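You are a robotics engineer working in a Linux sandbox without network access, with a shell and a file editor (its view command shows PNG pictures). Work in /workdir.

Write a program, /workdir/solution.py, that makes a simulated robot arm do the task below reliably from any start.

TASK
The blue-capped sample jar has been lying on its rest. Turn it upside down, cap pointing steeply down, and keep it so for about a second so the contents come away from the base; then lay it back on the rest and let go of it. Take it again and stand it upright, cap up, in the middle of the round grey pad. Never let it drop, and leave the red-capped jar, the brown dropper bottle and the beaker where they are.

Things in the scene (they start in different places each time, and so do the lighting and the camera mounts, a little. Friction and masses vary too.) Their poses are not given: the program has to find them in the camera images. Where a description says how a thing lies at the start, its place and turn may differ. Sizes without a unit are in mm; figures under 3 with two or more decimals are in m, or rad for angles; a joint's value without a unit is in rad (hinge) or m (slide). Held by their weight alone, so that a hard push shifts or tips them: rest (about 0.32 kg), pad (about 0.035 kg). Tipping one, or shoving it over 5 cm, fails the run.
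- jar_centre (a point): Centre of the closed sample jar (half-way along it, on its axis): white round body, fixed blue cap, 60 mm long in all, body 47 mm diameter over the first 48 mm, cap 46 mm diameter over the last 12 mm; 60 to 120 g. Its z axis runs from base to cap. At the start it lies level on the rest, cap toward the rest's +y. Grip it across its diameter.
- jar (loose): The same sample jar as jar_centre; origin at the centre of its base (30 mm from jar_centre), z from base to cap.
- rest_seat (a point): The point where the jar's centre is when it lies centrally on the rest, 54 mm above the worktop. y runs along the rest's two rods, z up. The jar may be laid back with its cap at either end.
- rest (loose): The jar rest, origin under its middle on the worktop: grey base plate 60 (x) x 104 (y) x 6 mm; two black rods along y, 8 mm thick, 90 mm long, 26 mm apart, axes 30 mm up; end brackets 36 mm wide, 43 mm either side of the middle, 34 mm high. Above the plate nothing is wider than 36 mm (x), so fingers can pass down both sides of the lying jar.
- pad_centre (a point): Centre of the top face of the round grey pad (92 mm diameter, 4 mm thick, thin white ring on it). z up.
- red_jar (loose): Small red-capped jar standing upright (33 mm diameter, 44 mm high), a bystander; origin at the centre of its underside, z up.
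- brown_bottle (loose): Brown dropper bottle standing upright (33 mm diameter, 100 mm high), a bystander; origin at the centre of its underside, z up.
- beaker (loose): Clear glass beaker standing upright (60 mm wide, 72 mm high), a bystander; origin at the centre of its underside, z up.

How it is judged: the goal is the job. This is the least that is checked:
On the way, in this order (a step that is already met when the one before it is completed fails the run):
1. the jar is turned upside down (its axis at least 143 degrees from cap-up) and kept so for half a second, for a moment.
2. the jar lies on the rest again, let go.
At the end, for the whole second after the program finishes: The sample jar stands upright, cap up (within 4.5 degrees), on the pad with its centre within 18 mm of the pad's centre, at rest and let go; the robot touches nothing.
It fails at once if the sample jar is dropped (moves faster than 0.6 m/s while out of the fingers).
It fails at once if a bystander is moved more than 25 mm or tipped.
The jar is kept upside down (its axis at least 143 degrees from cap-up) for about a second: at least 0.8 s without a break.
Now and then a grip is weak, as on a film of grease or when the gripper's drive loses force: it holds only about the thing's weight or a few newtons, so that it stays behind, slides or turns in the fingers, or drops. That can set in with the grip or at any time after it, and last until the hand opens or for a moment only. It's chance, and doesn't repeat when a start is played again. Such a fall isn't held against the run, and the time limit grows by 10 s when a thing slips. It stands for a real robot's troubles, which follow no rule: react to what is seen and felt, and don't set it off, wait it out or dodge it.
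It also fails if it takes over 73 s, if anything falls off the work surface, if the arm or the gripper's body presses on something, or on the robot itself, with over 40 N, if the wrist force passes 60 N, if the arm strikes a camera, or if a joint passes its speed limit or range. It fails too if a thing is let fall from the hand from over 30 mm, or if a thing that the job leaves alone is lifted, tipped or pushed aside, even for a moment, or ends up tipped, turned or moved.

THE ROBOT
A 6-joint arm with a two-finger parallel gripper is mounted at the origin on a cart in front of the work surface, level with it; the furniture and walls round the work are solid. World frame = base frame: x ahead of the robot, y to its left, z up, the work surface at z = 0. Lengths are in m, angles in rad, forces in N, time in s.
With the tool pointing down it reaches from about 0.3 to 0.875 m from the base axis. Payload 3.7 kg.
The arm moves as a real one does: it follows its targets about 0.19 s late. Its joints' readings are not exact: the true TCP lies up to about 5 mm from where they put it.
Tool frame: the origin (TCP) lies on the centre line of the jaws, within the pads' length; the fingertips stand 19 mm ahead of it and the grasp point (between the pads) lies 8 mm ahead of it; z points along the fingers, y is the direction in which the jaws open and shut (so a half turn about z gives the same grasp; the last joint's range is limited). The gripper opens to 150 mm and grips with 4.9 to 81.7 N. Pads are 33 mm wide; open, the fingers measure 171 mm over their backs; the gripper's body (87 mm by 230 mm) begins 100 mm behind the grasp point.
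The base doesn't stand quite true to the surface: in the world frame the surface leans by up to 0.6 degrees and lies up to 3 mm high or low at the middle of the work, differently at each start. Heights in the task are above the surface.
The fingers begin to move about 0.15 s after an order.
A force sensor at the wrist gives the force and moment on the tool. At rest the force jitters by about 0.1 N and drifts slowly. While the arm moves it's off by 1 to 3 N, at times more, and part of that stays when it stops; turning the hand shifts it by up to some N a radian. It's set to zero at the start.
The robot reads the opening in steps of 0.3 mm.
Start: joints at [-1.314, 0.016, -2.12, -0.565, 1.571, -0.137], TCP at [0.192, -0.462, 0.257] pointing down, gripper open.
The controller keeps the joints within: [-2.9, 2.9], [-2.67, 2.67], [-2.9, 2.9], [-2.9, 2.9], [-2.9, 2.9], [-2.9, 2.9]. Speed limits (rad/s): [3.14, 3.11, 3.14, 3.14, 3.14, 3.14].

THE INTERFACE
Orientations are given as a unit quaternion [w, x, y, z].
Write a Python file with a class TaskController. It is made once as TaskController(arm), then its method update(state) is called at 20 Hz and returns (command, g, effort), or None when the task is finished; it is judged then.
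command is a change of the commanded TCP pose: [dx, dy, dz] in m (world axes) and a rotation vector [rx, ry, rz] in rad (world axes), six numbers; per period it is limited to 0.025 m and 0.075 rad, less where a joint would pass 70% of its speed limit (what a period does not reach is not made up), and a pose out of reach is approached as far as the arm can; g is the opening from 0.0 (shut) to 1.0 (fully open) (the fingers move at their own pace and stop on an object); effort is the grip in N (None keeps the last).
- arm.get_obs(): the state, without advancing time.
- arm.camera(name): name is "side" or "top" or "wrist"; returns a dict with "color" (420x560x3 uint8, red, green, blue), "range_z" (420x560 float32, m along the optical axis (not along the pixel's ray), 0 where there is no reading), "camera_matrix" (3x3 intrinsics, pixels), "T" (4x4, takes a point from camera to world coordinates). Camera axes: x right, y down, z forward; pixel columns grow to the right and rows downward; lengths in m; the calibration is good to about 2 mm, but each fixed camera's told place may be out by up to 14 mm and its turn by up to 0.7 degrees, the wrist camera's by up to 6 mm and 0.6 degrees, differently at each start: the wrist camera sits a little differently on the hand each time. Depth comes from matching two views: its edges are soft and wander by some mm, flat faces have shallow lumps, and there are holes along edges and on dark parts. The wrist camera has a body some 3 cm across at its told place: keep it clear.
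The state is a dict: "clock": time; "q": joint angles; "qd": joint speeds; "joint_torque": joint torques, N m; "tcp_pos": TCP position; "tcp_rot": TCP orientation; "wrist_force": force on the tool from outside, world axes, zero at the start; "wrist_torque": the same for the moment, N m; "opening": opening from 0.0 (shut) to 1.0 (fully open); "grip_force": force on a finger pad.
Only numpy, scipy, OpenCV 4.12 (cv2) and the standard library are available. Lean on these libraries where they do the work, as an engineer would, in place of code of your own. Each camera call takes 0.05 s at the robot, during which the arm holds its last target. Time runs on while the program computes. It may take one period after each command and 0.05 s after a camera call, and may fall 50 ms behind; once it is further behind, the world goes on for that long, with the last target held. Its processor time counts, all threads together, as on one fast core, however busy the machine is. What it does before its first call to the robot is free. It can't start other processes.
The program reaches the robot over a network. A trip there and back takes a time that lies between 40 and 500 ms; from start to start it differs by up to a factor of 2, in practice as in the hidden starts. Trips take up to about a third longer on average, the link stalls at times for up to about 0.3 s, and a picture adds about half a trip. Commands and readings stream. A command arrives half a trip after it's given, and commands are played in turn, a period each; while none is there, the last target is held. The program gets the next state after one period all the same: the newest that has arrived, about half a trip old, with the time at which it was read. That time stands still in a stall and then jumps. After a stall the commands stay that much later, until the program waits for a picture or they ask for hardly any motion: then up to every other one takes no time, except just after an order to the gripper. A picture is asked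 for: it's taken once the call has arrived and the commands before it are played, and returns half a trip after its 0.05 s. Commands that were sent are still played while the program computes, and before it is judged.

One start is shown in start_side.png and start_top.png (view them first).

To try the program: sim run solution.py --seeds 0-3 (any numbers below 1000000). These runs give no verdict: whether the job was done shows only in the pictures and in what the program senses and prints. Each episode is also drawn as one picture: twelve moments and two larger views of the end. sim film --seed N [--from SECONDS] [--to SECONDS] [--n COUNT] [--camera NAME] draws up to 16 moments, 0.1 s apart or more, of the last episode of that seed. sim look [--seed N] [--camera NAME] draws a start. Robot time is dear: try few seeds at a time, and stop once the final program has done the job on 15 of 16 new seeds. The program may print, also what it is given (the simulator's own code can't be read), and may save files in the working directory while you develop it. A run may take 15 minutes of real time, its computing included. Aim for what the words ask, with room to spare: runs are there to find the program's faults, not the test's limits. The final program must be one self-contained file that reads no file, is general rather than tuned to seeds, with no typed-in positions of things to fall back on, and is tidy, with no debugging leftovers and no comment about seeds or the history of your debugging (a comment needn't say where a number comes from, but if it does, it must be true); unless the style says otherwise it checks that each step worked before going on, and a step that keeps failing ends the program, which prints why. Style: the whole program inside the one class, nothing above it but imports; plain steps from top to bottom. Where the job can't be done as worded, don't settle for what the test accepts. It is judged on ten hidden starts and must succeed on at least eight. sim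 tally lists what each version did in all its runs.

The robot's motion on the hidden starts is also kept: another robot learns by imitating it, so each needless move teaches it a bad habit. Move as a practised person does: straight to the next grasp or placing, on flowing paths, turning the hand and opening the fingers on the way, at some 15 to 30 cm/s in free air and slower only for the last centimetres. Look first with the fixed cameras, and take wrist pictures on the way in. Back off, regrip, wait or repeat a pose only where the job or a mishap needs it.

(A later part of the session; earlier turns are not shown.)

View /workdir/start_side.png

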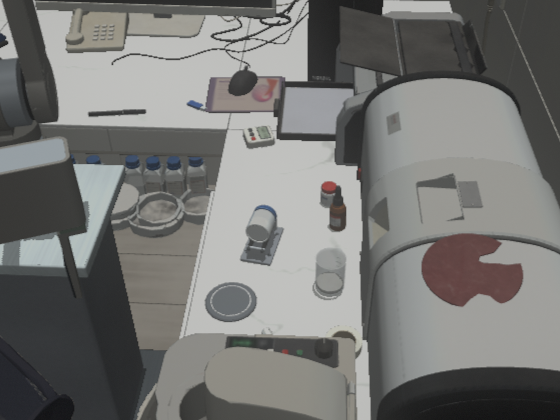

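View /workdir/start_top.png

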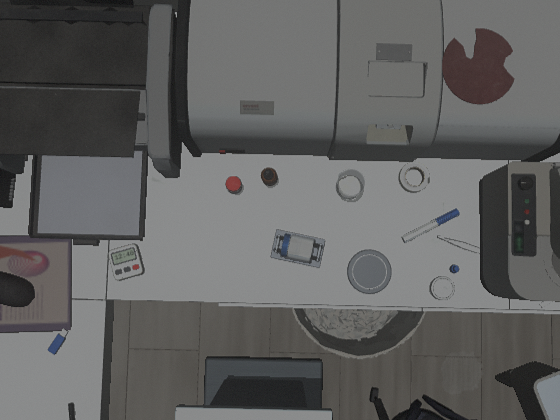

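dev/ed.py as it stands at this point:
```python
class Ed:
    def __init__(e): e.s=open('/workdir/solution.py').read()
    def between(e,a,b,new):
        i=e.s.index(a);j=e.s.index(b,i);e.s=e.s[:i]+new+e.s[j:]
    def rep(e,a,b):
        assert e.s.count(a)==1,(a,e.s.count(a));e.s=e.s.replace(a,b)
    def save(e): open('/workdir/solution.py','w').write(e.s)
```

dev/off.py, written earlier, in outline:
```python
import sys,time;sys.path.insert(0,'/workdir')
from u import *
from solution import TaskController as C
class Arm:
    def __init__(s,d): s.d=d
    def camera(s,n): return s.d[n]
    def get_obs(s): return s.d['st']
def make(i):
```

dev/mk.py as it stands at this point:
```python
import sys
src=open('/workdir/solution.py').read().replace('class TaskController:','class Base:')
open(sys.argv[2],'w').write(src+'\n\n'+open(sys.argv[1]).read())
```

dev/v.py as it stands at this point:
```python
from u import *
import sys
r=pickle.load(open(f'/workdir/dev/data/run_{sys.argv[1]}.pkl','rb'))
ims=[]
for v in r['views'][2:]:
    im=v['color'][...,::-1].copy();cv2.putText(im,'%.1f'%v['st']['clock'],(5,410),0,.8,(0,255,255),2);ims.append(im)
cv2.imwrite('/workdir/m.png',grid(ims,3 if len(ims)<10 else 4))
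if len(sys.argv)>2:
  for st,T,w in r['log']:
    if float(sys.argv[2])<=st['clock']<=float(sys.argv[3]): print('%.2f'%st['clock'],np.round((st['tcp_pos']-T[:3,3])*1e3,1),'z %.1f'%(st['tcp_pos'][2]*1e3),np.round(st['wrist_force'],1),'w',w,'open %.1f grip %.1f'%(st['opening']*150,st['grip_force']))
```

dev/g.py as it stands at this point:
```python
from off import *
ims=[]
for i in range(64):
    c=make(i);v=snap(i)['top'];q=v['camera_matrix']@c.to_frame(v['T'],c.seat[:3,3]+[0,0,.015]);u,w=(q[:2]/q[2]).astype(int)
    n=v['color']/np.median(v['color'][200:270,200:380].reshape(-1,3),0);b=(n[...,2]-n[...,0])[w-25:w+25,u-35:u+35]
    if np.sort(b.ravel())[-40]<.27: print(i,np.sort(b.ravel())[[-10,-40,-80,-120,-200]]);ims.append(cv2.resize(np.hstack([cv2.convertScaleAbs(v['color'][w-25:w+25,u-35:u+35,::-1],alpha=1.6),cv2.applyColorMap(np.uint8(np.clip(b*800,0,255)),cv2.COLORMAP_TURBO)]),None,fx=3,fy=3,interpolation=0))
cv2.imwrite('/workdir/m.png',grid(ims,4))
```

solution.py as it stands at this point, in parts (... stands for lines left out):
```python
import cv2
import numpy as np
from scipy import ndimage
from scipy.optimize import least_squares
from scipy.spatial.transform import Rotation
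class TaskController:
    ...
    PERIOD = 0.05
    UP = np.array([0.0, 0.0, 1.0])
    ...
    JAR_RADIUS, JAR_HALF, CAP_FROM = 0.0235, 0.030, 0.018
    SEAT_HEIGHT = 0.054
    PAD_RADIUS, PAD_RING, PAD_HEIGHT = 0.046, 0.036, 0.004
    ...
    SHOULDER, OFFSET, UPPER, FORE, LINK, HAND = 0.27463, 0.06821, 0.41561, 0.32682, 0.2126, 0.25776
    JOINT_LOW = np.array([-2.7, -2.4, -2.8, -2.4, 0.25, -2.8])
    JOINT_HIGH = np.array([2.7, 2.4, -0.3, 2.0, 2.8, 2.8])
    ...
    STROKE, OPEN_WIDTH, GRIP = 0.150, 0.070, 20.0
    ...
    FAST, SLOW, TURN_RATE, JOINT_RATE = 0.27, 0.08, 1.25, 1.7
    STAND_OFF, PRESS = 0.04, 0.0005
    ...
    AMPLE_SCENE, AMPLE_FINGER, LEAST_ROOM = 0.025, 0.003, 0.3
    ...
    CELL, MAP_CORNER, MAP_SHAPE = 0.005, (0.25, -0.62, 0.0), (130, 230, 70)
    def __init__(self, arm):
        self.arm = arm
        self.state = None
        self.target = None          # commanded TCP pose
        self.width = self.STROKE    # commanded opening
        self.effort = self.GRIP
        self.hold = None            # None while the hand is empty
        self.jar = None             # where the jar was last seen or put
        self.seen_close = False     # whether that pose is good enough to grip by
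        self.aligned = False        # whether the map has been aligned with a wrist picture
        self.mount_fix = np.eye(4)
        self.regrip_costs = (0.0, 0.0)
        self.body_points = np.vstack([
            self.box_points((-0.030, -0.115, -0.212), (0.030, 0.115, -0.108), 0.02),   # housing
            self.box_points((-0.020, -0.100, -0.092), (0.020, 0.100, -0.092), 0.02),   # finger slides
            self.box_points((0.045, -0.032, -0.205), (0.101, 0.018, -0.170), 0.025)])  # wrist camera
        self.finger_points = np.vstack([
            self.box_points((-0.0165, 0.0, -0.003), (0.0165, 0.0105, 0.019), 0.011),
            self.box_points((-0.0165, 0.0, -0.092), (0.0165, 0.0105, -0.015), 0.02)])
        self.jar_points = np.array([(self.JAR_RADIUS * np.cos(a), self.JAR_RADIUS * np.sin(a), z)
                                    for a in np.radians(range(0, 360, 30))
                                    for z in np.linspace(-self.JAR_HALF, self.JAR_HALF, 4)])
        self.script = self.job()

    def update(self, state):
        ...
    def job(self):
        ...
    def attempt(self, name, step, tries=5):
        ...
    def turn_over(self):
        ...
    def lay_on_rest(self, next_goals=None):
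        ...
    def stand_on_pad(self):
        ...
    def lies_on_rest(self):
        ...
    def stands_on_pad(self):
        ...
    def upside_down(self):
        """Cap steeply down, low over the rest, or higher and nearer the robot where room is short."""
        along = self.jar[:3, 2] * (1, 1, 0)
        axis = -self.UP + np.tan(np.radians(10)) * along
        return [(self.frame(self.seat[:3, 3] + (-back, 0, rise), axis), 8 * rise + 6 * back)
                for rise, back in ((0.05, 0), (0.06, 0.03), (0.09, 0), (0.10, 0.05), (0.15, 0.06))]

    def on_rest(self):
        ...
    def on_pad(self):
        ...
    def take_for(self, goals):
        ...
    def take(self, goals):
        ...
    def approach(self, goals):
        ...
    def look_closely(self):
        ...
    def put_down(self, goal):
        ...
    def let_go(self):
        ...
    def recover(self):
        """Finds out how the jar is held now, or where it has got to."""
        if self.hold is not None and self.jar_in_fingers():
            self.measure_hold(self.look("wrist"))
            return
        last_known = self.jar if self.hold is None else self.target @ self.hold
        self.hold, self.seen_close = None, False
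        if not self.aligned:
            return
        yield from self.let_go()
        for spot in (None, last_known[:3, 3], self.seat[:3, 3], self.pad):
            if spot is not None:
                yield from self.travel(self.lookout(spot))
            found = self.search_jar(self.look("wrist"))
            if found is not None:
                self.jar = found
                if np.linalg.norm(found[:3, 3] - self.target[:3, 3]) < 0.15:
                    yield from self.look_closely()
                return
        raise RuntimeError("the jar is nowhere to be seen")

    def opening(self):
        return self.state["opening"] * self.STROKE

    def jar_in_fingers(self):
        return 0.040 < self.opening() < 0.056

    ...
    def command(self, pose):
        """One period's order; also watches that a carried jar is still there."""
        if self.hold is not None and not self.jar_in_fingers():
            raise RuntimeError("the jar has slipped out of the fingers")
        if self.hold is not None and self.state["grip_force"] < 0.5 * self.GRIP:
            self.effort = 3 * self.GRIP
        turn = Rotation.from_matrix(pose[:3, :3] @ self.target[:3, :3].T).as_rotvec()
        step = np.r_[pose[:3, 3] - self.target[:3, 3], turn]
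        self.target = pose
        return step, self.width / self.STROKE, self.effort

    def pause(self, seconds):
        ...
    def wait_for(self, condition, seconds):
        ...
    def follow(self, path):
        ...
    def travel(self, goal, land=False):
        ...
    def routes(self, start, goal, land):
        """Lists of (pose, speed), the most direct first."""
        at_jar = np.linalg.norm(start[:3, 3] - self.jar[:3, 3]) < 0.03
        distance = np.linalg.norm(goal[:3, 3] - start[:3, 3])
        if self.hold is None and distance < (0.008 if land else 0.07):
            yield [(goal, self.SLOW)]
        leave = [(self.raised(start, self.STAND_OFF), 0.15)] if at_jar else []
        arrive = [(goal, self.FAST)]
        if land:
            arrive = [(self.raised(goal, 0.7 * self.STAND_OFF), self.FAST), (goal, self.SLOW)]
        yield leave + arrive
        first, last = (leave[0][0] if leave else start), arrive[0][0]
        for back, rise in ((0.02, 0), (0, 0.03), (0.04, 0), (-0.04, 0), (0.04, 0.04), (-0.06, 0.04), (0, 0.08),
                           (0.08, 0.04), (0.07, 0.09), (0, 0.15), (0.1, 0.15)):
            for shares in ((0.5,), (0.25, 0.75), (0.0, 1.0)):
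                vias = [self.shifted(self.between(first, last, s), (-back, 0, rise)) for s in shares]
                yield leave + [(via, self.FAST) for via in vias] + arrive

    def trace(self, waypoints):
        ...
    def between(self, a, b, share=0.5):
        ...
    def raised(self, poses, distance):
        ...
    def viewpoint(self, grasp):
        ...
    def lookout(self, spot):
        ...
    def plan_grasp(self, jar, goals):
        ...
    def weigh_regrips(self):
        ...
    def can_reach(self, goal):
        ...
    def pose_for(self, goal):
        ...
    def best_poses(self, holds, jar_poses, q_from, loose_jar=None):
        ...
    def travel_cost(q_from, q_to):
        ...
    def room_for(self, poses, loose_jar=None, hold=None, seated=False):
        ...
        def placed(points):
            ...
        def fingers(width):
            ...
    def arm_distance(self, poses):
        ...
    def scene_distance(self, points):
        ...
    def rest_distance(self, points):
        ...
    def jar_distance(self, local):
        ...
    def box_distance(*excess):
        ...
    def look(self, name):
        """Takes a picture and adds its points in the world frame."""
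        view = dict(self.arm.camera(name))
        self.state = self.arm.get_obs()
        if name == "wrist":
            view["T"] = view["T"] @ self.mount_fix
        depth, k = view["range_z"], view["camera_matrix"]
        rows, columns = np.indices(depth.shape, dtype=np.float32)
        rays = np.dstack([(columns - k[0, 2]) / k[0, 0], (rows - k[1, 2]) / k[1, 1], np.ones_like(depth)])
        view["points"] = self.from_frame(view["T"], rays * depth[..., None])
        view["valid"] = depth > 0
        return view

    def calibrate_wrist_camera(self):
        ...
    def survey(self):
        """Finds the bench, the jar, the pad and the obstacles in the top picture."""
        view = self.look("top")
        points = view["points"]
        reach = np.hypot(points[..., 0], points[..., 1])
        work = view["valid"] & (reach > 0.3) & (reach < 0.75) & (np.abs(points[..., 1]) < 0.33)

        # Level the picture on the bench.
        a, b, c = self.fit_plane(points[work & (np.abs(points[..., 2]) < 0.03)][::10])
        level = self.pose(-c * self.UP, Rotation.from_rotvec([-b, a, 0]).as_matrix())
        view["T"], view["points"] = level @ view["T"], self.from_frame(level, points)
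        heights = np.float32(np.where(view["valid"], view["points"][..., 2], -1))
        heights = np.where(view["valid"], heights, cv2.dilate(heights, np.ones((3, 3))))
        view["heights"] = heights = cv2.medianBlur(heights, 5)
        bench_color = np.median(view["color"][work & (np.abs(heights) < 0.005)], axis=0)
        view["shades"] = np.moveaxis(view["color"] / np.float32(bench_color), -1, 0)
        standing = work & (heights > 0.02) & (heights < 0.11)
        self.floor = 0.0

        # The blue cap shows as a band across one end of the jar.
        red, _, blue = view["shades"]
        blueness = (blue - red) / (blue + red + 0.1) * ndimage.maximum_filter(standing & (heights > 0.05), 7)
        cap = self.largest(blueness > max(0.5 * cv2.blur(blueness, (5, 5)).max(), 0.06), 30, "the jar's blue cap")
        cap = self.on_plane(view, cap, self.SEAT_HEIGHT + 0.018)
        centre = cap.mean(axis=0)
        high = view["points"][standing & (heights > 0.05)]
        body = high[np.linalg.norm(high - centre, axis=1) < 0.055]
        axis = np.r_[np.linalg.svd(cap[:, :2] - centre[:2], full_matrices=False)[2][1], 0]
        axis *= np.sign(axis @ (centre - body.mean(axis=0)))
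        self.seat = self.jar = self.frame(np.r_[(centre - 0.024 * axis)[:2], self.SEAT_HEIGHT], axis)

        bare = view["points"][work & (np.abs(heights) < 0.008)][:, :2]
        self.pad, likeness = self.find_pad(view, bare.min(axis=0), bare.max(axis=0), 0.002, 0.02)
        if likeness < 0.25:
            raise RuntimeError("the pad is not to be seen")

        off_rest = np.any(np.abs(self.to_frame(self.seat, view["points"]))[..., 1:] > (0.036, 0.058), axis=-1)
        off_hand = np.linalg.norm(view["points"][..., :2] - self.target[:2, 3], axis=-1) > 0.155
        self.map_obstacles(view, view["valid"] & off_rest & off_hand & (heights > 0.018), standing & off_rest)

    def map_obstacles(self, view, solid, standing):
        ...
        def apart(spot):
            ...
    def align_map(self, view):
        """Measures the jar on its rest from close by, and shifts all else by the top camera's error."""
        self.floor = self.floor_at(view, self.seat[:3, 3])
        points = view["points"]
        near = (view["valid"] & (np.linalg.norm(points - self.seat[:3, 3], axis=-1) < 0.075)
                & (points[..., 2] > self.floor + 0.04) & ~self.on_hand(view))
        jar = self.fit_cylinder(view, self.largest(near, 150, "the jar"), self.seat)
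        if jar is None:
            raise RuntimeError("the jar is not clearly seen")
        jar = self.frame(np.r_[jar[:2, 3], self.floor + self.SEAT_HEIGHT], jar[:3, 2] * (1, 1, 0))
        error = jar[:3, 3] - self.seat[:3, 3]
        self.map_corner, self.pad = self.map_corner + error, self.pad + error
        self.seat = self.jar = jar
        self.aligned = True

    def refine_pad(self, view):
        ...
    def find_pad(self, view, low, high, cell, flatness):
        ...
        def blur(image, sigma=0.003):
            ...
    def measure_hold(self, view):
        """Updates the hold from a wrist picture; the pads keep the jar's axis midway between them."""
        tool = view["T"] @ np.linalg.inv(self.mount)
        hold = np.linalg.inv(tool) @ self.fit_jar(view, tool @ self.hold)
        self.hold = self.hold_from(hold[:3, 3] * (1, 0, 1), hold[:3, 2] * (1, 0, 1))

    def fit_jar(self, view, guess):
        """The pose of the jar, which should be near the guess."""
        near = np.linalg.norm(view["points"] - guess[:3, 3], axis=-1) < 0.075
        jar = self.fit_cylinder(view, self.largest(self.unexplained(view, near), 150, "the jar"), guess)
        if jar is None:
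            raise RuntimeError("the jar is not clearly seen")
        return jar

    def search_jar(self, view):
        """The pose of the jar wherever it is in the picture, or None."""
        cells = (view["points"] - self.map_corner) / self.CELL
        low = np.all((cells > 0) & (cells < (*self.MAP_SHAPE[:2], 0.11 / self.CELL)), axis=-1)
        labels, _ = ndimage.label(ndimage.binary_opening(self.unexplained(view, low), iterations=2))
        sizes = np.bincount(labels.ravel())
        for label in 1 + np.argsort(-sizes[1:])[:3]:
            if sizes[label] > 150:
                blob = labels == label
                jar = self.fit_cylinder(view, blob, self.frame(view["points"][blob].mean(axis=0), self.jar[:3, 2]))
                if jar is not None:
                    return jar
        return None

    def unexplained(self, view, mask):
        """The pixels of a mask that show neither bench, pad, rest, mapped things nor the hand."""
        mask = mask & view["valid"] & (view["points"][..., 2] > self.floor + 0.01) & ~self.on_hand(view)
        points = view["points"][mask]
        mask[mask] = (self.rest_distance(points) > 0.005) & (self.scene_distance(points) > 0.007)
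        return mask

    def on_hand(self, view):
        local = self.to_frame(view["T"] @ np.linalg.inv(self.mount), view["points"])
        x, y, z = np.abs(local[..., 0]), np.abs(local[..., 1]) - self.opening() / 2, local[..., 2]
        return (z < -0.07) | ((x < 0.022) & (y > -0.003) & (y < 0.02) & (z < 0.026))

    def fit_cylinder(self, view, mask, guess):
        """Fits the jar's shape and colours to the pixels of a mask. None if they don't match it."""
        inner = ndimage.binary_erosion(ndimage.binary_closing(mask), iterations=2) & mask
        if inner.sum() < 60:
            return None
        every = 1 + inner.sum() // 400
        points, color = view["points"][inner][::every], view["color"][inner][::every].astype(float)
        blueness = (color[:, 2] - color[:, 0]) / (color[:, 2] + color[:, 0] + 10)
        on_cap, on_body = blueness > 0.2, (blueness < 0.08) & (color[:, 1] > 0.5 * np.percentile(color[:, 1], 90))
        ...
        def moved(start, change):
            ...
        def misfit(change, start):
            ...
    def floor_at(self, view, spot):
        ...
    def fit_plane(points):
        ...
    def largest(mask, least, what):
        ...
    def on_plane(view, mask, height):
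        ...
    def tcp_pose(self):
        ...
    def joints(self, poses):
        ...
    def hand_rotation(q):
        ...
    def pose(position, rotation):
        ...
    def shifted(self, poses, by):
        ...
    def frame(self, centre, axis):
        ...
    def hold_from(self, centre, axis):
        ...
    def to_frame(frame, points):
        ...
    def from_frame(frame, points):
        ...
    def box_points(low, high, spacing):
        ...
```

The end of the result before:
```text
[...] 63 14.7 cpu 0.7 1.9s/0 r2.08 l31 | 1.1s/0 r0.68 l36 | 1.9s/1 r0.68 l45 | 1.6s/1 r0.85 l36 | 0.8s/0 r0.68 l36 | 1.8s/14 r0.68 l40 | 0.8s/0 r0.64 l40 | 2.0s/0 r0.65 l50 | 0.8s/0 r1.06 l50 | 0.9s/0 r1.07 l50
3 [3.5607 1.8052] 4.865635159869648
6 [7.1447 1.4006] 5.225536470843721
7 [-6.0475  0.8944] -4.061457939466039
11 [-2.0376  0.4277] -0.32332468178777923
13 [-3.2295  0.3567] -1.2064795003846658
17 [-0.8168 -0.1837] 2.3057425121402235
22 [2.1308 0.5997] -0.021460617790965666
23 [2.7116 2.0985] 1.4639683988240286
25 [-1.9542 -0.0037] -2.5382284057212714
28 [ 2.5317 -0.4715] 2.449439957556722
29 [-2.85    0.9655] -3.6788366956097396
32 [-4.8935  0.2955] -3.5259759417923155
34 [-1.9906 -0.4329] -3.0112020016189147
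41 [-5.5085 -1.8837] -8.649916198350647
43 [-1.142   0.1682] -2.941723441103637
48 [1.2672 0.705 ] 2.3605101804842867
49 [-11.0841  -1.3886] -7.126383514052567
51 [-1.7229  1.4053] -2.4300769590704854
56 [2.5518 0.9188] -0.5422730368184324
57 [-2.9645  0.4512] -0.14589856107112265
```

```bash
cd /workdir/dev; python3 - <<'E'
from ed import *
e=Ed()
e.rep("(blue - red) / (blue + red + 0.1) * ndimage.maximum_filter(standing & (heights > 0.05), 7)","(blue - red) * (red < 0.6) * ndimage.maximum_filter(standing & (heights > 0.05), 9)")
e.rep("0.5 * cv2.blur(blueness, (5, 5)).max(), 0.06","0.55 * cv2.blur(blueness, (5, 5)).max(), 0.08")
e.save()
E
cat > h.py <<'E'
from off import *
ims=[]
for i in range(64):
    c=make(i);v=snap(i)['top'];P=cloud(v);z0=np.median(P[200:260,200:360,2])
    a,b=np.meshgrid(np.arange(-.07,.07,.0006),np.arange(-.045,.045,.0006))
    W=c.from_frame(c.seat,np.dstack([0*a-.005,b,a]))+[0,0,z0];q=c.to_frame(v['T'],W)@v['camera_matrix'].T
    im=cv2.convertScaleAbs(cv2.remap(v['color'],np.float32(q[...,:2]/q[...,2:]),None,cv2.INTER_CUBIC)[...,::-1],alpha=1.5)
    cv2.rectangle(im,(int(.04/.0006),int(.0215/.0006)),(int(.1/.0006),int(.0685/.0006)),(0,0,255));cv2.putText(im,str(i),(3,15),0,.5,(0,0,0));ims.append(im)
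cv2.imwrite('/workdir/m.png',grid(ims,8))
E
python3 h.py
```

View /workdir/m.png

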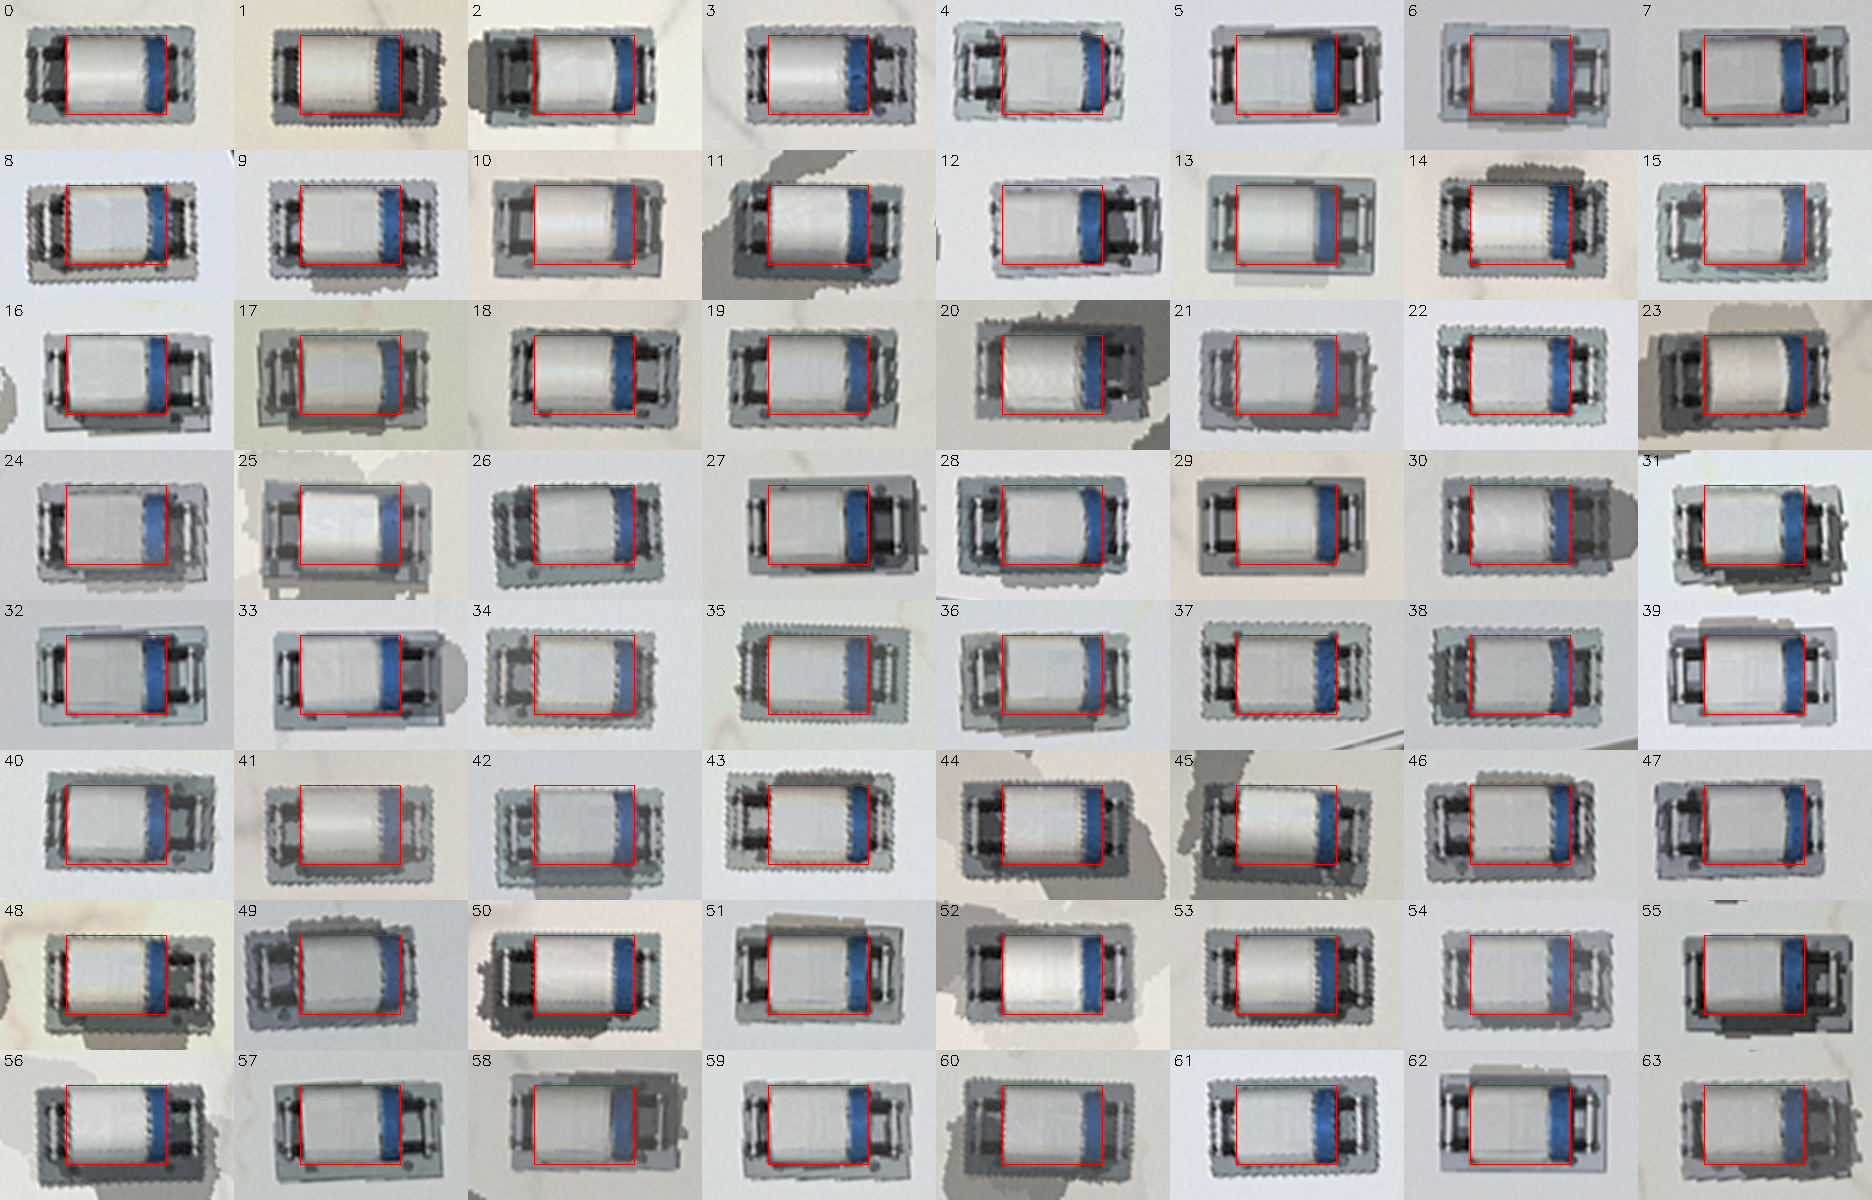

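```bash
cd /workdir; cat > dev/rec_tail.py <<'E'

Logged=TaskController
class TaskController(Logged):
    def job(s):
        s.done=False
        yield from super().job()
    def misplace(s,kind):
        s.done=True
        d=np.sign(s.pad[1]-s.seat[1,3])
        spot=np.array([s.seat[0,3]-0.02 if s.seat[0,3]>.46 else s.seat[0,3]+.02,s.seat[1,3]-0.11*d,s.floor])
        if kind=='table': g=lambda:[(s.frame(spot+[0,0,.0235],np.array([.8,.6,0])),0)]
        if kind=='capdown_rods': g=lambda:[(s.frame(s.seat[:3,3]+[0,0,.0105],-s.UP),0)]
        if kind=='capdown': g=lambda:[(s.frame(spot+[0,0,.03],-s.UP),0)]
        if kind=='upright': g=lambda:[(s.frame(spot+[0,0,.03],s.UP),0)]
        h=s.hold; old=s.jar
        if kind=='drop':
            s.hold=None; s.width=.055; yield from s.pause(.4)
        else:
            yield from s.put_down(g)
            yield from s.follow(s.trace([(s.shifted(s.raised(s.target,.08),(0,0.04*d,0)),.2)]))
        s.width=0; yield from s.pause(.7); s.hold=h; s.jar=old; s.say('MISPLACED',kind); yield from s.pause(.1)
    def take(s,goals):
        yield from super().take(goals)
        if not s.done and goals[0].__name__==WHEN and KIND!='drop': yield from s.misplace(KIND)
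    def measure_hold(s,v):
        super().measure_hold(v); s.ready=True
    def pause(s,t):
        if KIND=='drop' and not s.done and t==0.55: yield from s.misplace('drop')
        yield from super().pause(t)
E
mk(){ (cat dev/log_tail.py; echo "KIND='$1';WHEN='$2'"; cat dev/rec_tail.py) > /tmp/tail.py; python3 dev/mk.py /tmp/tail.py dev/r.py; sim run dev/r.py --seeds $3 | grep -v "Fz max"; }
mk table upside_down 13; mk capdown_rods upside_down 7; mk upright on_pad 9; mk drop upside_down 25
```

```text
seed 13: ran (27.67 s, 0.84 s of it while the program computed)
  peaks (forces smoothed over 0.04 s; joint_speed as a share of its limit): {'wrist_N': 3.9, 'joint_speed': 0.56}
  printed:
    run 6182
      0.3   move 2.1s room 2.08 lean 35 roll -0
      3.0 align [-10.8  -6.7   2.4] yaw 1.4 seat [457.9 -76.3  56.4] fit 0.19
      3.0   move 1.0s room 2.08 lean 35 roll 5
      4.5   move 1.5s room 2.08 lean 35 roll 0
      6.1 hold [ 0.  6. 35.] -> [ 0.5  8.8 35.9] fit 0.16 tilt 91
      6.1   move 0.8s room 2.08 lean 36 roll -0
      7.5   move 0.9s room -0.86 lean 36 roll -0
      9.0 MISPLACED table
    Mishap at 9.0 s while turning the jar upside down: the jar has slipped out of the fingers.
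     10.0 rest? [  31.5  -22.2 -110.7] [  0.5 -45.3] fit 0.18
     10.0   move 1.1s room 2.08 lean 34 roll -0
     11.6   move 2.0s room 2.08 lean 49 roll -7
     14.0 hold [ 0.  6. 35.] -> [ 0.4  6.7 34.6] fit 0.20 tilt 170
     14.6   move 1.6s room 2.08 lean 35 roll -0
     16.3 hold [ 0.4  6.7 34.6] -> [ 0.4  6.9 35. ] fit 0.17 tilt 90
     16.3   move 0.8s room 2.08 lean 35 roll -0
     17.8   move 1.8s room 2.08 lean 45 roll 5
     19.8 rest? [2.6 1.  0.6] [1.9 0.7] fit 0.23
     19.8   move 0.9s room 2.08 lean 47 roll 5
     21.2   move 2.1s room 1.87 lean 45 roll -0
     23.7 hold [  2.8   8.8 -45. ] -> [  2.    8.8 -44.8] fit 0.17 tilt 0
     23.7 pad [-3.  -3.  -0.7] like 0.33
     23.7   move 0.9s room 1.16 lean 45 roll -0
     25.1   move 0.9s room 1.16 lean 45 roll -0
     26.2 pad [0.  0.  0.3] like 0.27
     26.2 pad? [ 0.2 -0.2 29.6] tilt 2.0 fit 0.16
    Done: the jar stands on the pad.
seed 13 drawn, picture: /workdir/pics/film_82_13.png
1 run
seed 7: ran (27.93 s, 0.92 s of it while the program computed)
  peaks (forces smoothed over 0.04 s; joint_speed as a share of its limit): {'wrist_N': 6.64, 'joint_speed': 0.47}
  printed:
    run 941
      0.3   move 2.0s room 2.08 lean 35 roll -0
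      2.9 align [-2.3  4.2  2.2] yaw -0.5 seat [ 463.2 -135.3   56.2] fit 0.17
      2.9   move 1.1s room 1.26 lean 35 roll 5
      4.5   move 2.0s room 1.03 lean 55 roll -0
      6.6 hold [ 0.  6. 35.] -> [ 1.1  8.3 34.8] fit 0.20 tilt 180
      6.6   move 0.8s room 1.58 lean 55 roll 0
      8.0   move 0.9s room 1.58 lean 55 roll 0
      9.5 MISPLACED capdown_rods
    Mishap at 9.5 s while turning the jar upside down: the jar has slipped out of the fingers.
     10.7 rest? [-5.8  0.   0.4] [57.3  0.4] fit 0.19
     10.7   move 1.2s room 1.09 lean 39 roll 1
     12.7   move 0.8s room 1.10 lean 40 roll 0
     13.9 hold [ 0.  6. 50.] -> [ 0.9  6.2 49.8] fit 0.18 tilt 180
     14.4   move 1.9s room 1.33 lean 50 roll -0
     16.5 hold [ 0.9  6.2 49.8] -> [ 0.7  6.1 49.7] fit 0.20 tilt 90
     16.5   move 0.8s room 1.41 lean 50 roll -0
     17.8   move 2.2s room 1.41 lean 50 roll 5
     20.2 rest? [2.8 0.8 0.7] [-1.  -1.4] fit 0.18
     20.2   move 0.9s room 1.42 lean 49 roll 5
     21.7   move 2.0s room 1.14 lean 40 roll -0
     24.0 hold [  2.6   9.1 -50. ] -> [  2.6   9.6 -49.5] fit 0.23 tilt 0
     24.0 pad [1.  0.  0.7] like 0.27
     24.0   move 0.8s room 0.99 lean 40 roll -0
     25.4   move 0.9s room 1.00 lean 40 roll -0
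     26.5 pad [ 0.  -3.   0.1] like 0.26
     26.5 pad? [ 0.4  3.4 29.9] tilt 0.5 fit 0.13
    Done: the jar stands on the pad.
seed 7 drawn, picture: /workdir/pics/film_83_7.png
1 run
seed 9: ran (28.62 s, 1.32 s of it while the program computed)
  peaks (forces smoothed over 0.04 s; joint_speed as a share of its limit): {'wrist_N': 22.03, 'joint_speed': 0.57}
  printed:
    run 2991
      0.3   move 2.3s room 1.92 lean 35 roll -0
      3.4 align [-12.9  -2.9  -1.5] yaw 0.4 seat [479.  -58.3  52.5] fit 0.18
      3.4   move 1.1s room 1.03 lean 35 roll -0
      5.0   move 1.9s room 1.06 lean 46 roll 3
      7.2 hold [ 0.  6. 35.] -> [-0.8  7.1 36. ] fit 0.21 tilt 171
      7.8   move 1.6s room 1.13 lean 36 roll 0
      9.6 hold [-0.8  7.1 36. ] -> [-0.8  7.1 36.2] fit 0.15 tilt 90
      9.6   move 0.8s room 0.94 lean 36 roll -0
     10.9   move 1.9s room 0.94 lean 45 roll 5
     13.1 rest? [ 1.  -0.3 -0.9] [2.3 0.1] fit 0.19
     13.1   move 0.9s room 2.08 lean 48 roll 5
     14.4   move 2.3s room 2.08 lean 45 roll -0
     14.6 WEAK grip 8.4
     14.8 weak over grip 60.5
     16.9 hold [  2.8   8.8 -45. ] -> [  1.8   9.6 -45.2] fit 0.20 tilt 0
     16.9   move 0.9s room 2.08 lean 45 roll -0
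     18.3   move 0.9s room -2.03 lean 45 roll -0
     19.8 MISPLACED upright
    Mishap at 19.8 s while standing the jar on the pad: the jar has slipped out of the fingers.
     20.9 rest? [ 21.3  55.1 -93.9] [-57.2  -2.3] fit 0.15
     20.9 pad? [ -63.8 -252.5   27.7] tilt 2.6 fit 0.15
     20.9   move 1.2s room 2.08 lean 22 roll 0
     22.7   move 1.7s room 1.40 lean 25 roll -0
     24.5 hold [  1.7   9.6 -65. ] -> [  1.   10.1 -65.5] fit 0.16 tilt 0
     24.5 pad [-1.   2.  -0.4] like 0.36
     24.5   move 0.9s room 1.07 lean 25 roll -0
     26.0   move 0.9s room 1.07 lean 25 roll -0
     27.2 pad [ 0. -1. -0.] like 0.38
     27.2 pad? [ 1.3  1.1 30.5] tilt 2.7 fit 0.20
    Done: the jar stands on the pad.
seed 9 drawn, picture: /workdir/pics/film_84_9.png
1 run
seed 25: ran (11.69 s, 1.74 s of it while the program computed)
  peaks (forces smoothed over 0.04 s; joint_speed as a share of its limit): {'wrist_N': 5.02, 'joint_speed': 0.34}
  printed:
    run 16969
      0.3   move 2.1s room 2.08 lean 35 roll -0
      3.0 align [8.5 6.6 1.4] yaw 1.9 seat [428.6 -69.1  55.4] fit 0.21
      3.0   move 1.1s room 2.08 lean 35 roll 5
      4.6   move 1.8s room 2.08 lean 45 roll 1
      6.7 hold [ 0.  6. 35.] -> [-0.   7.8 35.8] fit 0.17 tilt 171
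      7.9 MISPLACED drop
    Mishap at 7.9 s while turning the jar upside down: the jar has slipped out of the fingers.
      8.8 rest? [  -0.9  -58.3 -407.8] [56.8 -7.7] fit 0.34
    Mishap at 8.8 s while turning the jar upside down: there is no clear path.
      9.3 rest? [  -5.3  -61.9 -407.6] [ 50.5 -27. ] fit 0.27
    Mishap at 9.3 s while turning the jar upside down: there is no clear path.
      9.7 rest? [  42.5   41.8 -302.9] [ 50.3 -27. ] fit 0.35
    Mishap at 9.7 s while turning the jar upside down: there is no clear path.
     10.0 rest? [  43.1   41.1 -303.2] [ 50.7 -24.2] fit 0.32
    Mishap at 10.0 s while turning the jar upside down: there is no clear path.
    Stopped: turning the jar upside down keeps failing.
seed 25 drawn, picture: /workdir/pics/film_85_25.png
1 run
```

```bash
cd /workdir; python3 dev/v.py 2991 14.3 15.0; python3 dev/v.py 16969; sim film --seed 25 --from 6.6 --to 10 --n 12 --camera side
```

View /workdir/m.png

View /workdir/pics/film_85_25.png

```text
14.30 [-0.2  0.1  0.1] z 55.5 [-0.2  0.3  0.1] w 0.0 open 60.4 grip 0.0
14.36 [-0.2  0.1  0.1] z 55.4 [0.2 0.3 0.2] w 0.0 open 50.7 grip 0.0
14.42 [-0.  -0.  -0.1] z 55.4 [-0.7  0.5  0.7] w 0.0 open 46.2 grip 20.0
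14.47 [-0.1 -0.  -0.8] z 55.3 [-0.7  0.5  1. ] w 0.0 open 46.2 grip 20.0
14.52 [-0.2 -0.1 -2.5] z 55.3 [-0.5  0.4  1.2] w 0.0 open 46.2 grip 20.0
14.57 [-0.4 -0.2 -5.5] z 55.3 [-0.8  0.5  1.9] w 0.0 open 46.2 grip 20.0
14.61 [ -0.8  -0.3 -10. ] z 55.3 [-0.6 -0.5  0.3] w 0.0 open 46.2 grip 8.4
14.67 [ -1.3  -0.4 -15.7] z 55.2 [-0.6 -0.6  0.1] w 0.0 open 46.2 grip 4.6
14.71 [ -1.8  -0.4 -22. ] z 55.3 [-0.6 -0.4  0. ] w 0.0 open 46.2 grip 4.3
14.76 [ -2.1   0.1 -27.6] z 55.5 [-0.8 -0.2 -0.7] w 0.0 open 46.2 grip 4.3
14.82 [ -2.2   1.4 -30.9] z 57.0 [-0.2  0.6 -1.3] w 0.0 open 45.5 grip 60.5
14.86 [ -2.    3.4 -32.1] z 59.0 [-0.4 -0.  -0.8] w 0.0 open 45.5 grip 60.0
14.92 [ -1.3   6.2 -29.3] z 63.4 [ 0.4  0.3 -1.4] w 0.0 open 45.5 grip 60.0
14.97 [ -0.3   9.9 -25. ] z 68.2 [ 0.3  0.9 -1.4] w 0.0 open 45.5 grip 60.0
picture: /workdir/pics/part_1_25.png
```

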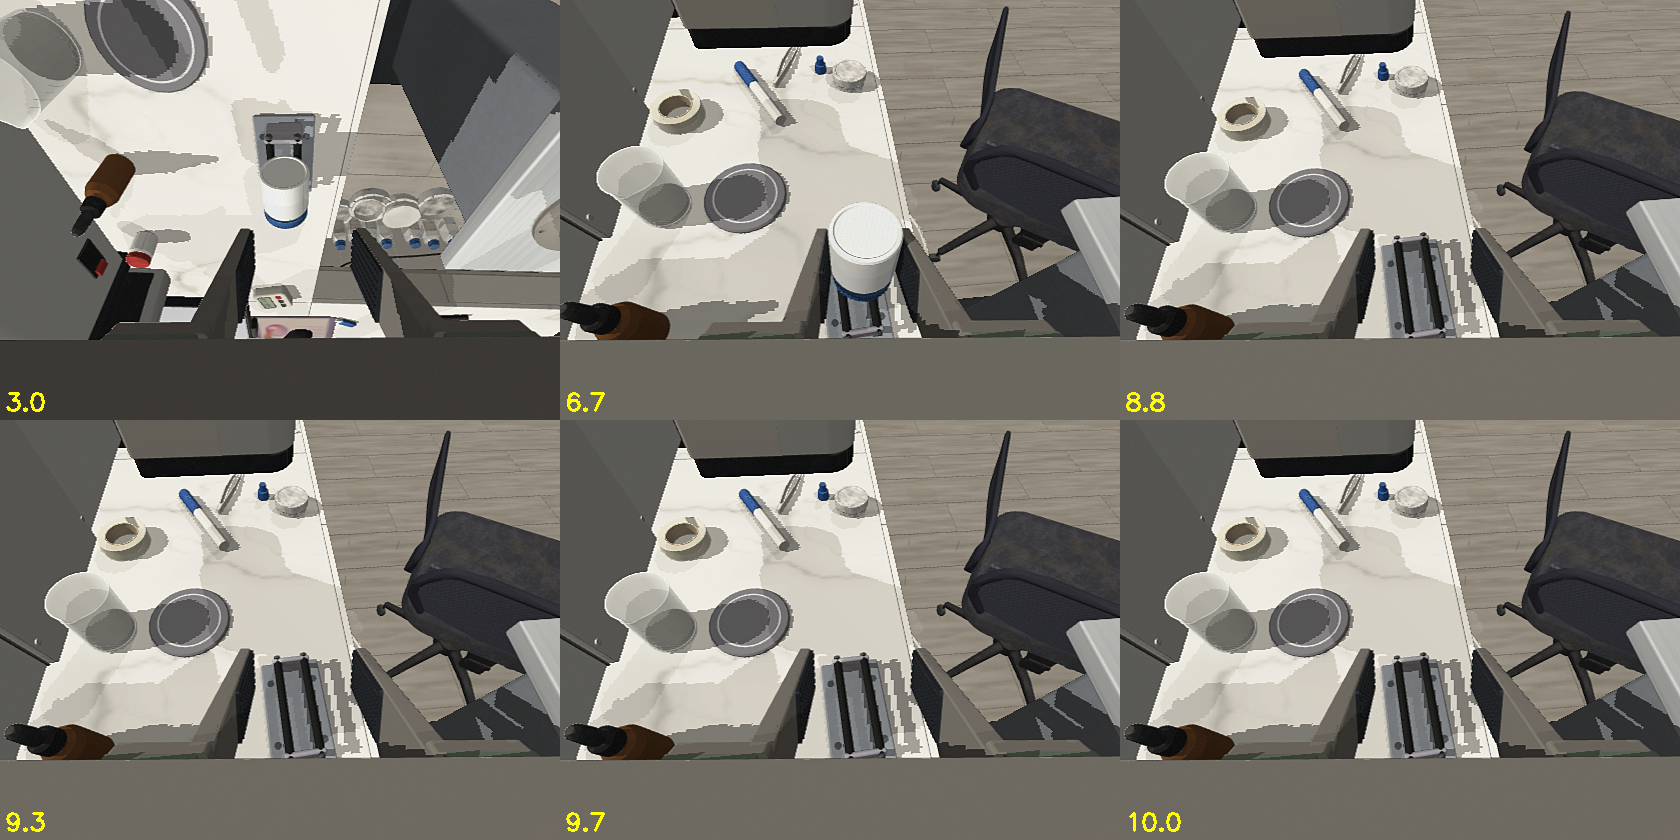

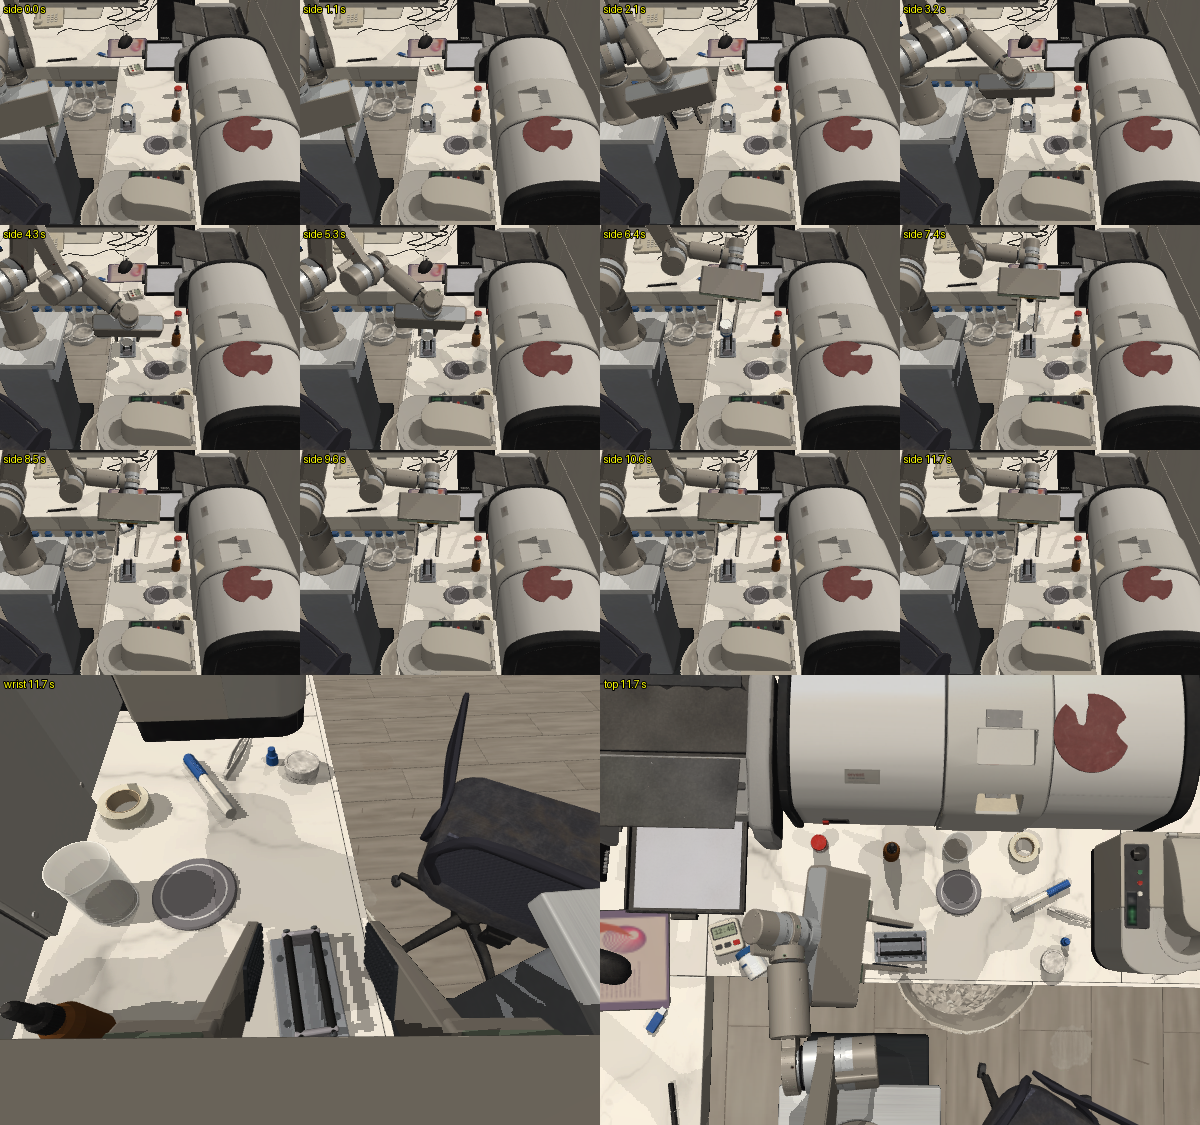

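```bash
cd /workdir; cat > dev/p7.py <<'E'
from ed import *
e=Ed()
e.rep("((0.05, 0), (0.06, 0.03), (0.09, 0),","((0.04, 0), (0.045, 0.03), (0.07, 0),")
e.between("        for spot in (None, last_known","            found = self","""        for spot in self.search_spots(last_known[:3, 3]):
            if spot is not None:
                yield from self.travel(self.lookout(spot))
""")
e.rep("    def opening(self)",'''    def search_spots(self, last_known):
        """Where to look for a lost jar: from here, over what is new in the top picture, along the bench."""
        yield None
        view = self.look("top")
        new = self.new_things(view)
        new = [blob for blob in new if blob.sum() < 1200 and np.median(view["points"][blob][:, 2]) > self.floor + 0.028]
        if new:
            yield view["points"][new[0]].mean(axis=0)
        for side in (0.0, 0.22, -0.22):
            yield np.array([(self.seat[0, 3] + self.pad[0]) / 2, np.clip(last_known[1] + side, -0.25, 0.25), 0.0])

    def opening(self)''')
e.rep('''        if name == "wrist":
            view["T"] = view["T"] @ self.mount_fix
''','''        view["T"] = view["T"] @ self.mount_fix if name == "wrist" else self.top_fix @ view["T"]
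''')
e.rep("        self.mount_fix = np.eye(4)\n","        self.mount_fix = self.top_fix = np.eye(4)\n")
e.rep('''        view["T"], view["points"] = level @''','''        self.top_fix = level
        view["T"], view["points"] = level @''')
e.rep("        self.seat = self.jar = jar\n","        self.top_fix = self.shifted(self.top_fix, error)\n        self.seat = self.jar = jar\n")
e.between("    def search_jar","    def on_hand",'''    def search_jar(self, view):
        """The pose of the jar wherever it is in a wrist picture, or None."""
        for blob in self.new_things(view)[:4]:
            points = view["points"][blob]
            area = (view["range_z"][blob] ** 2).sum() / view["camera_matrix"][0, 0] ** 2
            if not 0.0007 < area < 0.0045:
                continue
            jar = self.fit_cylinder(view, blob, self.frame(points.mean(axis=0), self.jar[:3, 2]))
            if jar is not None:
                outline = self.from_frame(jar, self.jar_points)
                if (-0.006 < outline[:, 2].min() - self.floor < 0.045 and self.scene_distance(jar[None, :3, 3]) > 0.012):
                    return jar
        return None

    def new_things(self, view):
        """Masks of what lies low on the bench and is not in the map, largest first."""
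        cells = (view["points"] - self.map_corner) / self.CELL
        low = np.all((cells > 0) & (cells < (*self.MAP_SHAPE[:2], 0.11 / self.CELL)), axis=-1)
        labels, _ = ndimage.label(ndimage.binary_opening(self.unexplained(view, low), iterations=3))
        sizes = np.bincount(labels.ravel())
        return [labels == label for label in 1 + np.argsort(-sizes[1:])[:8] if sizes[label] > 120]

    def unexplained(self, view, mask):
        """The pixels of a mask that show neither bench, pad, rest, mapped things nor the hand."""
        mask = mask & view["valid"] & (view["points"][..., 2] > self.floor + 0.01) & ~self.on_hand(view)
        points = view["points"][mask]
        mask[mask] = (self.rest_distance(points) > 0.005) & (self.scene_distance(points) > 0.007)
        return mask

''')
e.rep('''        local = self.to_frame(view["T"] @ np.linalg.inv(self.mount), view["points"])
''','''        local = self.to_frame(view["tool"], view["points"])
''')
e.rep("return (z < -0.07) | (","return ((z < -0.07) & (x < 0.05) & (np.abs(local[..., 1]) < 0.13)) | (")
e.rep('''        view["valid"] = depth > 0
''','''        view["valid"] = depth > 0
        view["tool"] = view["T"] @ np.linalg.inv(self.mount) if name == "wrist" else self.tcp_pose()
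''')
e.rep('''        tool = view["T"] @ np.linalg.inv(self.mount)
        hold = np.linalg.inv(tool) @ self.fit_jar(view, tool @ self.hold)''','''        hold = np.linalg.inv(view["tool"]) @ self.fit_jar(view, view["tool"] @ self.hold)''')
e.rep("self.mount_fix = self.top_fix =","self.mount = self.mount_fix = self.top_fix =")
e.rep('''        leave = [(self.raised(start, self.STAND_OFF), 0.15)] if at_jar else []
''','''        lift = self.STAND_OFF * at_jar
        if self.hold is not None and not land:
            # A held jar, perhaps one that has slid, first rises to where it can turn clear of the rest.
            lift = min(self.floor + self.SEAT_HEIGHT + self.STAND_OFF - (start @ self.hold)[2, 3], 0.06)
        leave = [(self.raised(start, lift), 0.15)] if lift > 0.008 else []
''')
e.rep("at_jar = np.linalg.norm(start[:3, 3] - self.jar[:3, 3]) < 0.03","at_jar = self.hold is None and np.linalg.norm(start[:3, 3] - self.jar[:3, 3]) < 0.03")
e.rep('''            self.effort = 3 * self.GRIP
''','''            self.effort = 3 * self.GRIP
        elif self.state["grip_force"] > 2 * self.GRIP:
            self.effort = self.GRIP
''')
e.save()
E
python3 dev/p7.py; cat > /tmp/mk.sh <<'E'
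mk(){ (cat dev/log_tail.py; echo "KIND='$1';WHEN='$2'"; cat dev/rec_tail.py) > /tmp/tail.py; python3 dev/mk.py /tmp/tail.py dev/r.py; sim run dev/r.py --seeds $3 | grep -v "Fz max"; }
E
. /tmp/mk.sh; mk drop upside_down 25,9,44,30
```

```text
seed 25: ran (30.03 s, 1.18 s of it while the program computed)
  peaks (forces smoothed over 0.04 s; joint_speed as a share of its limit): {'wrist_N': 12.37, 'joint_speed': 0.56}
  printed:
    /workdir/dev/r.py:909: RuntimeWarning: invalid value encountered in arccos
      s.say('  move %.1fs room %.2f lean %.0f roll %.0f'%(len(path)*.05,s.room_for(path,s.jar if s.hold is None else None,s.hold).min(),np.degrees(np.arccos(-path[-1][2,2])),np.degrees(np.arcsin(path[-1][2,1]))))
    run 16969
      0.3   move 2.1s room 2.08 lean 31 roll 10
      3.0 align [7.8 7.1 1.2] yaw 0.8 seat [428.6 -68.7  55.2] fit 0.21
      3.0   move 1.1s room 0.91 lean 31 roll 10
      4.6   move 1.8s room 0.95 lean 50 roll 2
      6.7 hold [ 0.  6. 30.] -> [ 0.   7.5 31. ] fit 0.16 tilt 171
      7.8 MISPLACED drop
    Mishap at 7.8 s while turning the jar upside down: the jar has slipped out of the fingers.
      9.1   move 1.2s room 2.08 lean 0 roll -0
     10.5   move 1.2s room 2.08 lean nan roll -0
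     12.0 rest? [ 31.8 -23.5 171.9] [  3.1 -19.7] fit 0.28
     12.0   move 1.0s room 2.08 lean 27 roll -0
     13.3 rest? [ 31.4 -23.2 172.4] [  1.8 -20.9] fit 0.15
     13.3   move 0.9s room 2.08 lean 28 roll -0
     14.8   move 2.0s room 1.85 lean 51 roll -4
     17.0 hold [ 0.  6. 30.] -> [ 0.2  6.2 30. ] fit 0.16 tilt 170
     17.6   move 1.6s room 1.83 lean 32 roll 10
     19.3 hold [ 0.2  6.2 30. ] -> [ 0.2  6.1 30.1] fit 0.14 tilt 90
     19.3   move 0.8s room 0.91 lean 32 roll 10
     20.6   move 1.8s room 0.91 lean 45 roll 5
     22.5 rest? [ 0.7 -0.6  0.5] [ 0.9 -0.4] fit 0.18
     22.5   move 0.8s room 1.13 lean 46 roll 5
     23.8   move 2.2s room 1.03 lean 45 roll -0
     26.2 hold [  2.8   8.8 -45. ] -> [  2.7   9.  -44.9] fit 0.18 tilt 0
     26.2 pad [ 1.  -4.  -0.3] like 0.30
     26.2   move 0.9s room 1.00 lean 45 roll -0
     27.6   move 0.9s room 1.03 lean 45 roll 0
     28.6 pad [ 0.   0.  -0.1] like 0.30
     28.6 pad? [ 0.5 -0.5 30.3] tilt 1.7 fit 0.17
    Done: the jar stands on the pad.
seed 9: ran (12.61 s, 0.64 s of it while the program computed)
  peaks (forces smoothed over 0.04 s; joint_speed as a share of its limit): {'wrist_N': 15.43, 'joint_speed': 0.35}
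  printed:
    run 2991
      0.3   move 2.3s room 1.95 lean 35 roll -0
      3.0 align [-12.6  -2.9  -1.5] yaw 0.5 seat [479.3 -58.3  52.5] fit 0.16
      3.0   move 1.1s room 1.14 lean 35 roll -0
      4.5   move 1.9s room 1.15 lean 46 roll 3
      6.7 hold [ 0.  6. 35.] -> [-0.7  7.2 36.2] fit 0.17 tilt 171
      7.8 MISPLACED drop
      8.4   move 1.6s room 1.11 lean 36 roll 0
     10.2 hold [-0.7  7.2 36.2] -> [-19.3  27.6  70.1] fit 0.19 tilt 124
    Mishap at 10.2 s while laying the jar on the rest: there is no room for the hand where the jar should go.
    Mishap at 10.4 s while laying the jar on the rest: the jar is not clearly seen.
    Mishap at 10.7 s while laying the jar on the rest: the jar is not clearly seen.
    Mishap at 10.9 s while laying the jar on the rest: the jar is not clearly seen.
    Mishap at 11.2 s while laying the jar on the rest: the jar is not clearly seen.
    Stopped: laying the jar on the rest keeps failing.
seed 44: ran (28.09 s, 1.09 s of it while the program computed)
  peaks (forces smoothed over 0.04 s; joint_speed as a share of its limit): {'wrist_N': 15.22, 'joint_speed': 0.57}
  printed:
    run 98276
      0.3   move 2.4s room 2.08 lean 30 roll -5
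      3.2 align [-11.4   2.7  -0.4] yaw 1.3 seat [508.6 -26.5  53.6] fit 0.19
      3.2   move 1.1s room 0.94 lean 30 roll -5
      5.0   move 1.9s room 0.94 lean 51 roll 3
      7.3 hold [ 0.  6. 30.] -> [ 0.8  7.8 30.8] fit 0.19 tilt 171
      8.4 MISPLACED drop
      9.1   move 1.7s room 1.08 lean 31 roll -5
     11.0 hold [ 0.8  7.8 30.8] -> [-25.9  24.7  41.9] fit 0.17 tilt 101
     11.0   move 3.3s room 1.36 lean 42 roll -5
     14.9   move 1.9s room 0.93 lean 36 roll 10
     17.0 rest? [ 22.2 -29.6  -8.9] [55.9 12.4] fit 0.55
     17.5 rest? [ 22.4 -28.6  -8.5] [55.4 14.5] fit 0.74
    Mishap at 17.5 s while laying the jar on the rest: the jar does not lie properly on the rest.
     17.9 rest? [ 22.2 -29.1  -8.6] [55.7 13.2] fit 0.65
     17.9   move 4.6s room 0.31 lean 63 roll 13
     23.2   move 2.1s room 0.76 lean 30 roll -5
    Mishap at 25.7 s while laying the jar on the rest: the jar is not clearly seen.
    Mishap at 26.0 s while laying the jar on the rest: the jar is not clearly seen.
    Mishap at 26.3 s while laying the jar on the rest: the jar is not clearly seen.
    Mishap at 26.6 s while laying the jar on the rest: the jar is not clearly seen.
    Stopped: laying the jar on the rest keeps failing.
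seed 30: ran (22.06 s, 0.59 s of it while the program computed)
  peaks (forces smoothed over 0.04 s; joint_speed as a share of its limit): {'wrist_N': 10.64, 'joint_speed': 0.51}
  printed:
    run 14352
      0.4   move 2.2s room 2.08 lean 35 roll 0
      3.1 align [14.  10.  -1.1] yaw -1.9 seat [450.7 -24.3  52.9] fit 0.19
      3.1   move 1.1s room 1.86 lean 35 roll 5
      4.7   move 1.8s room 1.89 lean 45 roll 2
      6.8 hold [ 0.  6. 35.] -> [-0.3  8.5 36.2] fit 0.19 tilt 171
      7.9 MISPLACED drop
      8.6   move 1.6s room 2.08 lean 36 roll -0
     10.3 hold [-0.3  8.5 36.2] -> [-30.5  18.5  44.5] fit 0.19 tilt 98
     10.3   move 1.0s room 1.64 lean 44 roll -0
     11.9   move 1.9s room 1.66 lean 45 roll 5
     14.0 rest? [0.7 1.4 1.3] [3.1 5.1] fit 0.24
     14.0   move 1.0s room 2.08 lean 48 roll 5
     15.5   move 2.3s room 2.08 lean 45 roll -0
     18.0 hold [  2.8   8.8 -45. ] -> [  2.3   9.1 -45. ] fit 0.15 tilt 0
     18.0 pad [-1.  -3.   0.8] like 0.38
     18.0   move 0.9s room 1.72 lean 45 roll -0
     19.5   move 0.9s room 1.72 lean 45 roll -0
     20.6 pad [1.  2.  0.1] like 0.34
     20.6 pad? [-0.8 -2.9 30.4] tilt 2.0 fit 0.16
    Done: the jar stands on the pad.
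seed 9 drawn, picture: /workdir/pics/film_89_9.png
seed 25 drawn, picture: /workdir/pics/film_89_25.png
seed 30 drawn, picture: /workdir/pics/film_89_30.png
seed 44 drawn, picture: /workdir/pics/film_89_44.png
4 run
```

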